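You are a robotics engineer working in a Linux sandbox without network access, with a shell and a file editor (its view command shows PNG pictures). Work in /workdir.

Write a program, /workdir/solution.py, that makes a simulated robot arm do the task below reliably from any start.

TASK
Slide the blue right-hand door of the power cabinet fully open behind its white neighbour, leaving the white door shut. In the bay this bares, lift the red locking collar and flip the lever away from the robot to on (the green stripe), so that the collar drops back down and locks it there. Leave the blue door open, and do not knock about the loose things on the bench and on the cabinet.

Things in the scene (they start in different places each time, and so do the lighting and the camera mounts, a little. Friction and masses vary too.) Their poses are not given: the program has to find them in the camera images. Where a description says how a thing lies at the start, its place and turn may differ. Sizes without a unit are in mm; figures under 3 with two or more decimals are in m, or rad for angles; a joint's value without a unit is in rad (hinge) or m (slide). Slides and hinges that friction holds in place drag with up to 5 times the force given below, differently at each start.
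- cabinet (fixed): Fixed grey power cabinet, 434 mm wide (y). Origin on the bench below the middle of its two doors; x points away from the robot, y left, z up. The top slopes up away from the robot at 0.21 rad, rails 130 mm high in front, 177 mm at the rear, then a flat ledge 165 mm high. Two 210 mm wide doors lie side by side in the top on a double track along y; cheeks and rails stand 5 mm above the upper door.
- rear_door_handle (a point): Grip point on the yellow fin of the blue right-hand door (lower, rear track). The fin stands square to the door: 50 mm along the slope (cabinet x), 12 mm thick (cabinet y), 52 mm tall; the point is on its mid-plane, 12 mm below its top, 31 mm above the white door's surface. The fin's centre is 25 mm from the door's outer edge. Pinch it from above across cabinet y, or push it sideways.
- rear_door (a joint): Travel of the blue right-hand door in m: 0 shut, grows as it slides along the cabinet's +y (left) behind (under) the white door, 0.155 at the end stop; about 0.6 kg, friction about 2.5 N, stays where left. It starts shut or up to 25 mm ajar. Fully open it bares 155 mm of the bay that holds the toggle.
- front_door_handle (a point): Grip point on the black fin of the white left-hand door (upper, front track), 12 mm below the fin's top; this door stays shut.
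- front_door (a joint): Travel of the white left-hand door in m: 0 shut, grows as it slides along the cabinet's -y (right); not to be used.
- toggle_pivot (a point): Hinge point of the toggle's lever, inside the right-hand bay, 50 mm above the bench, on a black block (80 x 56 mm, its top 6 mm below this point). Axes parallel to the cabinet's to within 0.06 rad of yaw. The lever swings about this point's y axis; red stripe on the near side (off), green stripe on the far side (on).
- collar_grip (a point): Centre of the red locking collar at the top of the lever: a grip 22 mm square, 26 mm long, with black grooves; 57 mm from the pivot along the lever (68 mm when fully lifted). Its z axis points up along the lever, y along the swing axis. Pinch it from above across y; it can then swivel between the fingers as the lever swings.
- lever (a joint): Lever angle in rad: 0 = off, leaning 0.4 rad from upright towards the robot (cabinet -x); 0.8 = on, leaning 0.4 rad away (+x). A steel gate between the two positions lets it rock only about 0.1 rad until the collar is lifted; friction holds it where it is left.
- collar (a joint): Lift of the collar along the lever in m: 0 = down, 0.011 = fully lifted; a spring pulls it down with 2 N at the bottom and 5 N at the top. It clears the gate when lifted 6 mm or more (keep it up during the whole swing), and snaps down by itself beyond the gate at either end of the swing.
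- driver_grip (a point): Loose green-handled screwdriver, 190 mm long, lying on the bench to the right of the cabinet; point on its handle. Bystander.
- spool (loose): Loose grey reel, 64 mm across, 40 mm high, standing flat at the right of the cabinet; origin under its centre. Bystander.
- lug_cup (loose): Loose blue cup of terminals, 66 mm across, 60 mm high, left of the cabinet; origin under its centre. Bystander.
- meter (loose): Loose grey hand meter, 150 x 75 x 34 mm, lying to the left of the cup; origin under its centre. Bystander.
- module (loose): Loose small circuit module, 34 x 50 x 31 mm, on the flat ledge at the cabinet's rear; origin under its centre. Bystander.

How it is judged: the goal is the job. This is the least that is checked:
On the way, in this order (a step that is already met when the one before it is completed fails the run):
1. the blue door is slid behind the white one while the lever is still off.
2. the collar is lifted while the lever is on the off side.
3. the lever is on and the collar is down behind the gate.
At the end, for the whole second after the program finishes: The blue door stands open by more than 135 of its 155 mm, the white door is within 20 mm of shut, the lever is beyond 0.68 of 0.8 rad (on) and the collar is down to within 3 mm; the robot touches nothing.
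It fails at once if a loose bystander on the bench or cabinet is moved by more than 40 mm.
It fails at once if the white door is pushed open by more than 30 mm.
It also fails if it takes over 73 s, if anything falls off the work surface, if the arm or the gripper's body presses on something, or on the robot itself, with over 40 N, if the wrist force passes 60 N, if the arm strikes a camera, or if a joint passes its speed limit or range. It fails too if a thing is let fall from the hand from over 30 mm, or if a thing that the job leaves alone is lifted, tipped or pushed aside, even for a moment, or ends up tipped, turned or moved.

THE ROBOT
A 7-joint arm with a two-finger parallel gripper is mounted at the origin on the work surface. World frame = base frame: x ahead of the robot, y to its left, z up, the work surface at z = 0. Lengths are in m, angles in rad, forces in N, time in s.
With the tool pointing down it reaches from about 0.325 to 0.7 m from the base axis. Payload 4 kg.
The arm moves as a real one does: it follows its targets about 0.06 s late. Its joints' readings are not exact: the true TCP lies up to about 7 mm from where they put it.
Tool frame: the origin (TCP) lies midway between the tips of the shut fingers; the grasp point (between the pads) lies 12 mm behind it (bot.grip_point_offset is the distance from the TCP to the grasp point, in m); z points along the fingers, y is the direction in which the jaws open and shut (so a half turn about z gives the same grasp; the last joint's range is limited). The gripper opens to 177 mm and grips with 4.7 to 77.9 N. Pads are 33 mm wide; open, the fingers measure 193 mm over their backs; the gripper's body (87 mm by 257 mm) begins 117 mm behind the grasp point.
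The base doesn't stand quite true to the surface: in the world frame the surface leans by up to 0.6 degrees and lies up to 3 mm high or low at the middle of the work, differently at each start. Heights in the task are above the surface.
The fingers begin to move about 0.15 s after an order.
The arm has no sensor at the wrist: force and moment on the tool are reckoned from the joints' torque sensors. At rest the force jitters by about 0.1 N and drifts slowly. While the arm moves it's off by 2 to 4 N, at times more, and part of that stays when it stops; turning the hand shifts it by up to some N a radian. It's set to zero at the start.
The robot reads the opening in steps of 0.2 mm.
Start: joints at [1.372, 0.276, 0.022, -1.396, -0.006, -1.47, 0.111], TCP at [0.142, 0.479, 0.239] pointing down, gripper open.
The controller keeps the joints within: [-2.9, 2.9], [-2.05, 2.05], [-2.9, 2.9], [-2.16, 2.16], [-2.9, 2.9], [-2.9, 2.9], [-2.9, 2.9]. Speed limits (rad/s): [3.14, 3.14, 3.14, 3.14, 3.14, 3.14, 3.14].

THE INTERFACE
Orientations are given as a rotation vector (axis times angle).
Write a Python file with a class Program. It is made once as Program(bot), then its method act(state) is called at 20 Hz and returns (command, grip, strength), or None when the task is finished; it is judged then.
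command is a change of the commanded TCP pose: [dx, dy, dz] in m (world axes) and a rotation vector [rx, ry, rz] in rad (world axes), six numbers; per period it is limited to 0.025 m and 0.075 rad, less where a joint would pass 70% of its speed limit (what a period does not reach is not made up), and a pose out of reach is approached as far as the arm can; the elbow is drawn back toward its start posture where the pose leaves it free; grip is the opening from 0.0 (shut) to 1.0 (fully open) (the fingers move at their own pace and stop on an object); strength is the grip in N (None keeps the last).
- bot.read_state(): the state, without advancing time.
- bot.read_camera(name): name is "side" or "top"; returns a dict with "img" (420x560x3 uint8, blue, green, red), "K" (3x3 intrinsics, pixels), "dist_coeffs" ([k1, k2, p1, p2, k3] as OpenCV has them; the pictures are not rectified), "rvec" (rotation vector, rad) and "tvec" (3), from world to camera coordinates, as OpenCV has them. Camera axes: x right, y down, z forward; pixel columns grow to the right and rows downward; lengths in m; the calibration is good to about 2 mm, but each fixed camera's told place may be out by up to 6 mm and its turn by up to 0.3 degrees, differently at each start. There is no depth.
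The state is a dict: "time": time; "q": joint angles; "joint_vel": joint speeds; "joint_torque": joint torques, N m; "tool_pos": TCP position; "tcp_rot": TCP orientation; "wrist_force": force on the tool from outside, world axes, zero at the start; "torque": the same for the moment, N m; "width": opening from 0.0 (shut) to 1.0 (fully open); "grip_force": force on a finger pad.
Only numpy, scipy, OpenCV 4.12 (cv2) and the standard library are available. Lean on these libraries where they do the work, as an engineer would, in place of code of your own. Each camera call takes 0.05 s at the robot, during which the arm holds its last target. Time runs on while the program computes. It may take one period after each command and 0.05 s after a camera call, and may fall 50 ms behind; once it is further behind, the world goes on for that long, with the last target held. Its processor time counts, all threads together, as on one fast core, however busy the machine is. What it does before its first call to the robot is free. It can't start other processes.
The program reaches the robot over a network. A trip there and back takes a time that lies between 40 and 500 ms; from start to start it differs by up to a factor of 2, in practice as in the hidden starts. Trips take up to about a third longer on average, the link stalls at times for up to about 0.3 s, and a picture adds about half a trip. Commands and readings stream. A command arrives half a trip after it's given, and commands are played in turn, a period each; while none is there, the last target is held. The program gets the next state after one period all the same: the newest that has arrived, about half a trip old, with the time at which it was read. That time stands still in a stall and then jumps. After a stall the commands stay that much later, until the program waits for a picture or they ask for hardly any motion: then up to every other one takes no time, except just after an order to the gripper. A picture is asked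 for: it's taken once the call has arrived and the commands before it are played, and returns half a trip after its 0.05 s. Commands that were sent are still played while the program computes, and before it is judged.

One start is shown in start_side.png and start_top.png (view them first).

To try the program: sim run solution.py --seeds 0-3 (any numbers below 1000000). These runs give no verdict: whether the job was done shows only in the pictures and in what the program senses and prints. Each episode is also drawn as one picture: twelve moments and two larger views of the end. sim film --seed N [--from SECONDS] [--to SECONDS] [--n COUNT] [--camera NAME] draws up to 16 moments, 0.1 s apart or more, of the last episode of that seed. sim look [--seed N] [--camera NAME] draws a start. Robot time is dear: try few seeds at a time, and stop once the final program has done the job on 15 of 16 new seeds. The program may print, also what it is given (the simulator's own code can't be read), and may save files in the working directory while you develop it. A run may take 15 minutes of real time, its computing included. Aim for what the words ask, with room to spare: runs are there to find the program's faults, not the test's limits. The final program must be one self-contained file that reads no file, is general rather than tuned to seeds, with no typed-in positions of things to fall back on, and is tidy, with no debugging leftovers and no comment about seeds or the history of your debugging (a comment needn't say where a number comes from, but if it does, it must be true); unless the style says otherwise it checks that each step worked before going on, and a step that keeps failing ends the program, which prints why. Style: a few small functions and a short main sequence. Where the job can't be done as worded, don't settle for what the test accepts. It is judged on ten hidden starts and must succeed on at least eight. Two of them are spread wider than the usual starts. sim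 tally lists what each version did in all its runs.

View /workdir/start_side.png

View /workdir/start_top.png

```bash
cd /workdir; ls -la; sim --help; sim run --help; sim look --help; sim film --help; python3 -c "import cv2, scipy, numpy; print(cv2.__version__, scipy.__version__, numpy.__version__)"; nproc
```

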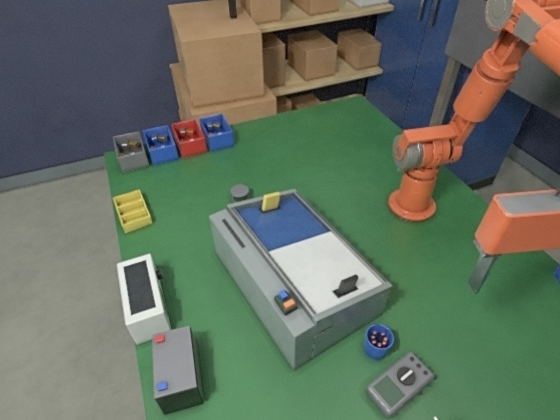

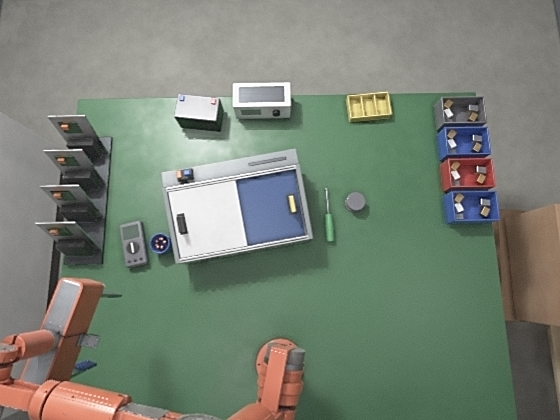

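```text
total 640
drwxr-xr-x  3 agent agent   4096 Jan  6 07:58 .
drwxr-xr-x 23 root  root    4096 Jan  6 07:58 ..
drwxr-xr-x  2 agent agent   4096 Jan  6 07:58 pics
-rw-r--r--  1 agent agent 311500 Jan  1  1970 start_side.png
-rw-r--r--  1 agent agent 325284 Jan  1  1970 start_top.png
usage: sim [-h] {run,look,film,tally} ...

positional arguments:
  {run,look,film,tally}

options:
  -h, --help            show this help message and exit
usage: sim run [-h] [--seeds SEEDS] [--film] program

positional arguments:
  program

options:
  -h, --help     show this help message and exit
  --seeds SEEDS
  --film
usage: sim look [-h] [--seed SEED] [--camera CAMERA]

options:
  -h, --help       show this help message and exit
  --seed SEED
  --camera CAMERA
usage: sim film [-h] [--seed SEED] [--from START] [--to STOP] [--n N]
                [--camera CAMERA]

options:
  -h, --help       show this help message and exit
  --seed SEED
  --from START
  --to STOP
  --n N
  --camera CAMERA
4.12.0 1.16.1 2.3.5
4
```

```bash
cd /workdir; mkdir -p dev; cat > dev/probe.py <<'E'
import numpy as np, pickle, time, os
class Program:
    def __init__(s, bot):
        s.bot=bot
    def act(s, st):
        b=s.bot
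        d={n:b.read_camera(n) for n in('side','top')}
        d['st']=st
        i=0
        while os.path.exists(f'/workdir/dev/p{i}.pkl'): i+=1
        pickle.dump(d,open(f'/workdir/dev/p{i}.pkl','wb'))
        print(i, st, [a for a in dir(b) if a[0]!='_'], b.grip_point_offset)
        for n in('side','top'): print({k:v for k,v in d[n].items() if k!='img'})
        print(b.read_state()['time'])
        return None
E
sim run dev/probe.py --seeds 0-1; ls pics dev; sim look --seed 2; sim tally
```

```text
seed 0: ran (2.08 s, 0.05 s of it while the program computed)
  peaks (forces smoothed over 0.04 s; joint_speed as a share of its limit): {'wrist_N': 0.57, 'joint_speed': 0.0}
  printed:
    1 {'time': 0.0, 'q': array([ 1.37368539,  0.2797652 ,  0.02609452, -1.39994391, -0.00402549,
           -1.4677259 ,  0.11185821]), 'joint_vel': array([-0.0025576 ,  0.00326175, -0.00181036, -0.00446115,  0.00181607,
            0.004738  ,  0.00066587]), 'joint_torque': array([ 9.36908622e-02, -2.16578969e+01, -9.76127763e-01,  1.15360498e+01,
           -1.01541996e+00, -3.44450131e-02,  1.47586995e-02]), 'tool_pos': array([0.13858869, 0.47969631, 0.23487569]), 'tcp_rot': array([ 2.51164119,  1.88442124, -0.01001889]), 'wrist_force': array([0., 0., 0.]), 'torque': array([-0.00192778, -0.00124696, -0.00289968]), 'grip_force': 0.0, 'width': 0.9998647125140925} ['MotionError', 'grip_point_offset', 'read_camera', 'read_state'] 0.0115
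    {'K': array([[394.5289457 ,   0.        , 280.85127485],
           [  0.        , 394.5289457 , 208.09685057],
           [  0.        ,   0.        ,   1.        ]]), 'dist_coeffs': array([0.02334367, 0.        , 0.        , 0.        , 0.        ]), 'rvec': array([ 0.48495693,  2.73499025, -1.10812988]), 'tvec': array([ 0.47007655, -0.01154364,  1.33979393])}
    {'K': array([[372.74647874,   0.        , 278.80881837],
           [  0.        , 372.74647874, 207.41170231],
           [  0.        ,   0.        ,   1.        ]]), 'dist_coeffs': array([-0.00481959,  0.        ,  0.        ,  0.        ,  0.        ]), 'rvec': array([ 2.0805952 , -2.1352134 ,  0.21741017]), 'tvec': array([-0.0149758 ,  0.50972331,  1.1857052 ])}
    0.6833
seed 1: ran (2.01 s)
  peaks (forces smoothed over 0.04 s; joint_speed as a share of its limit): {'wrist_N': 0.16, 'joint_speed': 0.0}
  printed:
    0 {'time': 0.0, 'q': array([ 1.37376039,  0.27984415,  0.02610539, -1.39634955, -0.00401107,
           -1.46777435,  0.11106729]), 'joint_vel': array([ 0.0031368 ,  0.0001654 ,  0.00302124,  0.00294065, -0.00032833,
            0.0022967 ,  0.00035254]), 'joint_torque': array([-3.21978290e-01, -2.13904246e+01, -1.06729432e+00,  1.53991422e+01,
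           -1.03085301e+00,  3.26889782e-02,  4.78221082e-03]), 'tool_pos': array([0.13881224, 0.48120765, 0.23617104]), 'tcp_rot': array([-2.51150765, -1.88599903,  0.00607715]), 'wrist_force': array([0., 0., 0.]), 'torque': array([ 0.00286143, -0.00654683,  0.00193695]), 'grip_force': 0.0, 'width': 0.9998647125140925} ['MotionError', 'grip_point_offset', 'read_camera', 'read_state'] 0.0115
    {'K': array([[394.5289457 ,   0.        , 280.85127485],
           [  0.        , 394.5289457 , 208.09685057],
           [  0.        ,   0.        ,   1.        ]]), 'dist_coeffs': array([0.02334367, 0.        , 0.        , 0.        , 0.        ]), 'rvec': array([ 0.54917474,  2.73034611, -1.1174233 ]), 'tvec': array([ 0.46009507, -0.04114185,  1.36091796])}
    {'K': array([[372.74647874,   0.        , 278.80881837],
           [  0.        , 372.74647874, 207.41170231],
           [  0.        ,   0.        ,   1.        ]]), 'dist_coeffs': array([-0.00481959,  0.        ,  0.        ,  0.        ,  0.        ]), 'rvec': array([ 2.06528884, -2.15088189,  0.21774118]), 'tvec': array([0.00808086, 0.50619235, 1.20716517])}
    0.6083
2 run
dev:
p0.pkl
p1.pkl
probe.py

pics:
picture: /workdir/pics/look_1.png
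version 1, dev/probe.py: 2 runs, on seeds 0-1; peak wrist force 1 N, highest fall 0 mm, largest shift of a thing to be left alone 0 mm
The program as it stands hasn't run.
```

View /workdir/pics/look_1.png

```bash
cd /workdir; cat > dev/v.py <<'E'
import pickle,cv2,numpy as np
rows=[]
for i in (0,1):
    d=pickle.load(open(f'dev/p{i}.pkl','rb'))
    for n in('side','top'):
        R=cv2.Rodrigues(d[n]['rvec'])[0]; print(n,-R.T@d[n]['tvec'])
    a=d['side']['img'][160:400,170:430]; b=d['top']['img'][100:340,120:380]
    rows.append(np.hstack([cv2.resize(x,None,fx=3.5,fy=3.5,interpolation=cv2.INTER_CUBIC) for x in(a,b)]))
cv2.imwrite('dev/v.png',np.vstack(rows))
E
python3 dev/v.py
```

View /workdir/dev/v.png

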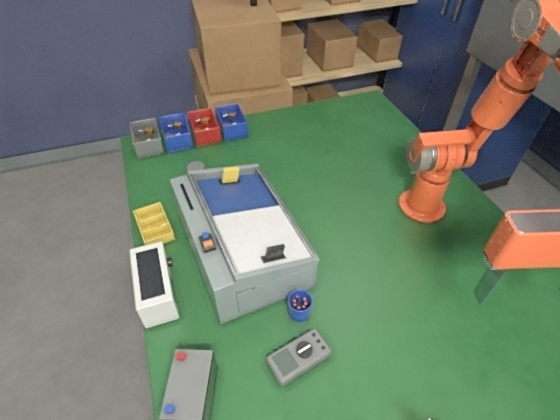

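```text
side [0.79464549 0.73321947 0.94678697]
top [ 0.24290543 -0.01277933  1.28622603]
side [0.78738651 0.71313782 0.94213052]
top [ 0.2499834  -0.03110247  1.26589095]
```

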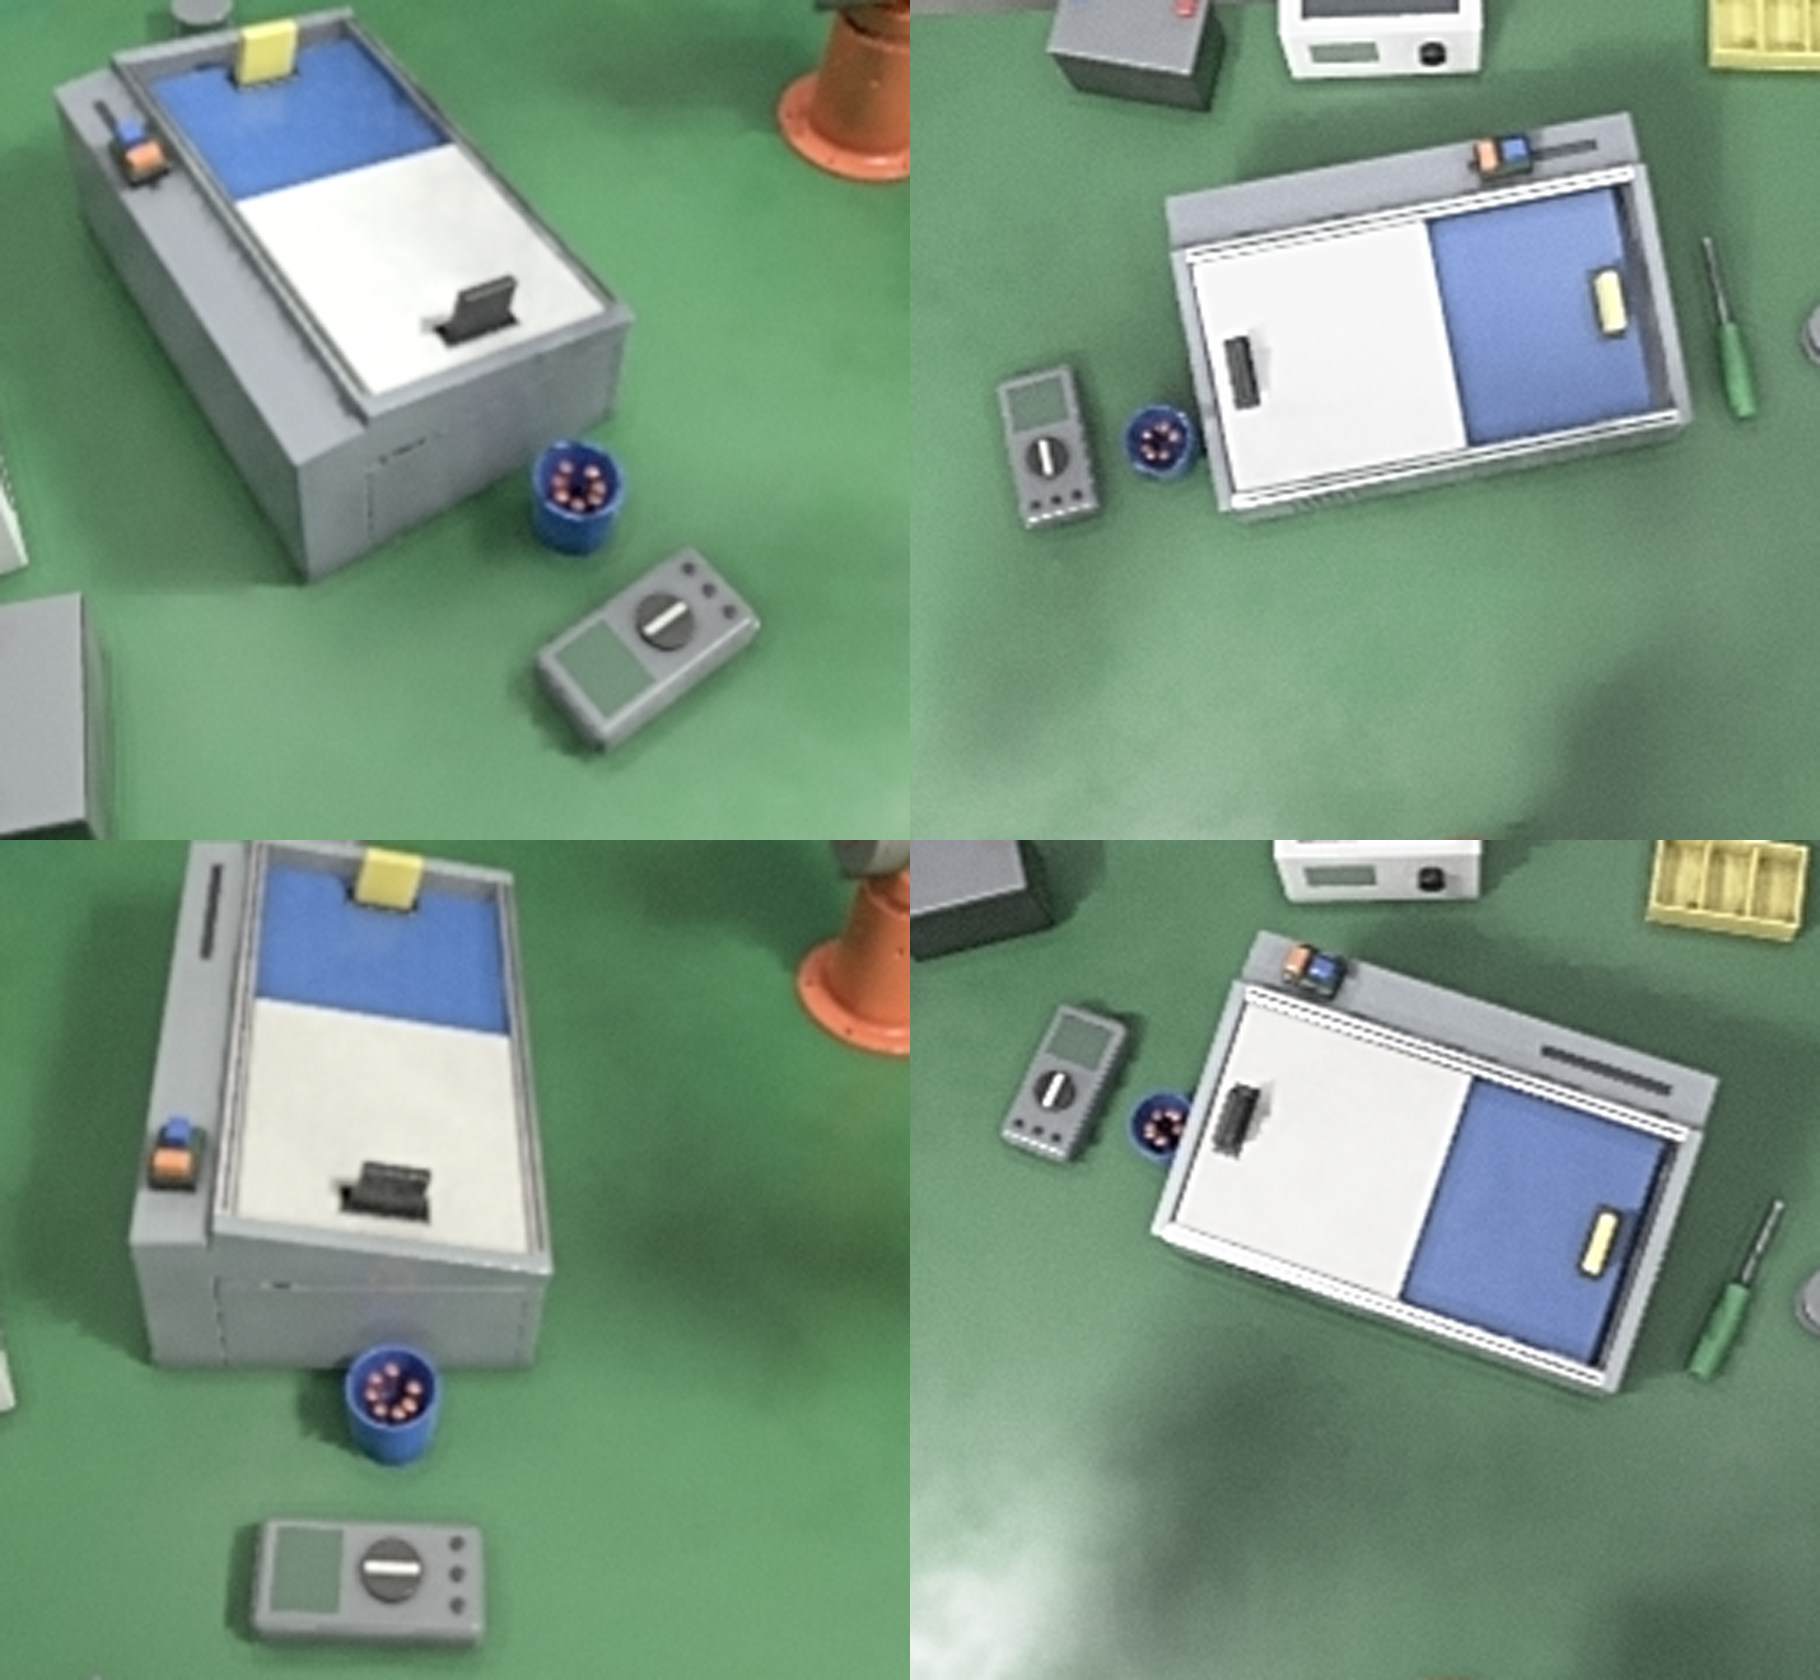

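```bash
cd /workdir; for s in 3 4 5 6 7 8; do sim look --seed $s --camera top; done; ls pics; cat > dev/v2.py <<'E'
import pickle,cv2,numpy as np,glob
ims=[cv2.imread(f) for f in sorted(glob.glob('pics/look_*.png'))[1:7]]
print([i.shape for i in ims])
cv2.imwrite('dev/v.png',np.vstack([np.hstack(ims[:3]),np.hstack(ims[3:])]))
for i in (0,1):
    d=pickle.load(open(f'dev/p{i}.pkl','rb'))
    hsv=cv2.cvtColor(d['top']['img'],cv2.COLOR_BGR2HSV)
    for nm,lo,hi in(('blue',(100,80,50),(125,255,255)),('yel',(20,60,120),(36,255,255))):
        m=cv2.inRange(hsv,lo,hi); n,l,s,c=cv2.connectedComponentsWithStats(m)
        for k in range(1,n):
            if s[k,4]>15: print(i,nm,s[k],np.median(hsv[l==k],0))
E
python3 dev/v2.py
```

View /workdir/dev/v.png

```text
picture: /workdir/pics/look_2.png
picture: /workdir/pics/look_3.png
picture: /workdir/pics/look_4.png
picture: /workdir/pics/look_5.png
picture: /workdir/pics/look_6.png
picture: /workdir/pics/look_7.png
look_1.png
look_2.png
look_3.png
look_4.png
look_5.png
look_6.png
look_7.png
[(420, 560, 3), (420, 560, 3), (420, 560, 3), (420, 560, 3), (420, 560, 3), (420, 560, 3)]
0 blue [ 429  122   54   37 1267] [113. 134. 154.]
0 blue [290 138   8   8  40] [110.  93. 161.]
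0 blue [ 268  154   62   73 3071] [111.  93. 205.]
0 blue [ 437  187   56   34 1331] [113. 131. 162.]
0 blue [181 215  22  20 193] [112. 107. 100.]
0 blue [ 74 370  14   5  42] [107.  114.5  60. ]
0 yel [ 348   93   43   27 1069] [ 28.  93. 220.]
1 blue [ 431  122   55   37 1276] [113. 131. 128.]
1 blue [235 133   8   8  42] [110.   90.5 136. ]
1 blue [ 261  168   75   81 3642] [111.  98. 193.]
1 blue [183 172  18  21 114] [112.  109.  102.5]
1 blue [ 439  189   56   33 1279] [113. 127. 133.]
1 blue [ 66 366  13   8  53] [109. 105.  66.]
1 yel [ 331   96   46   33 1148] [ 26.  97. 188.]
```

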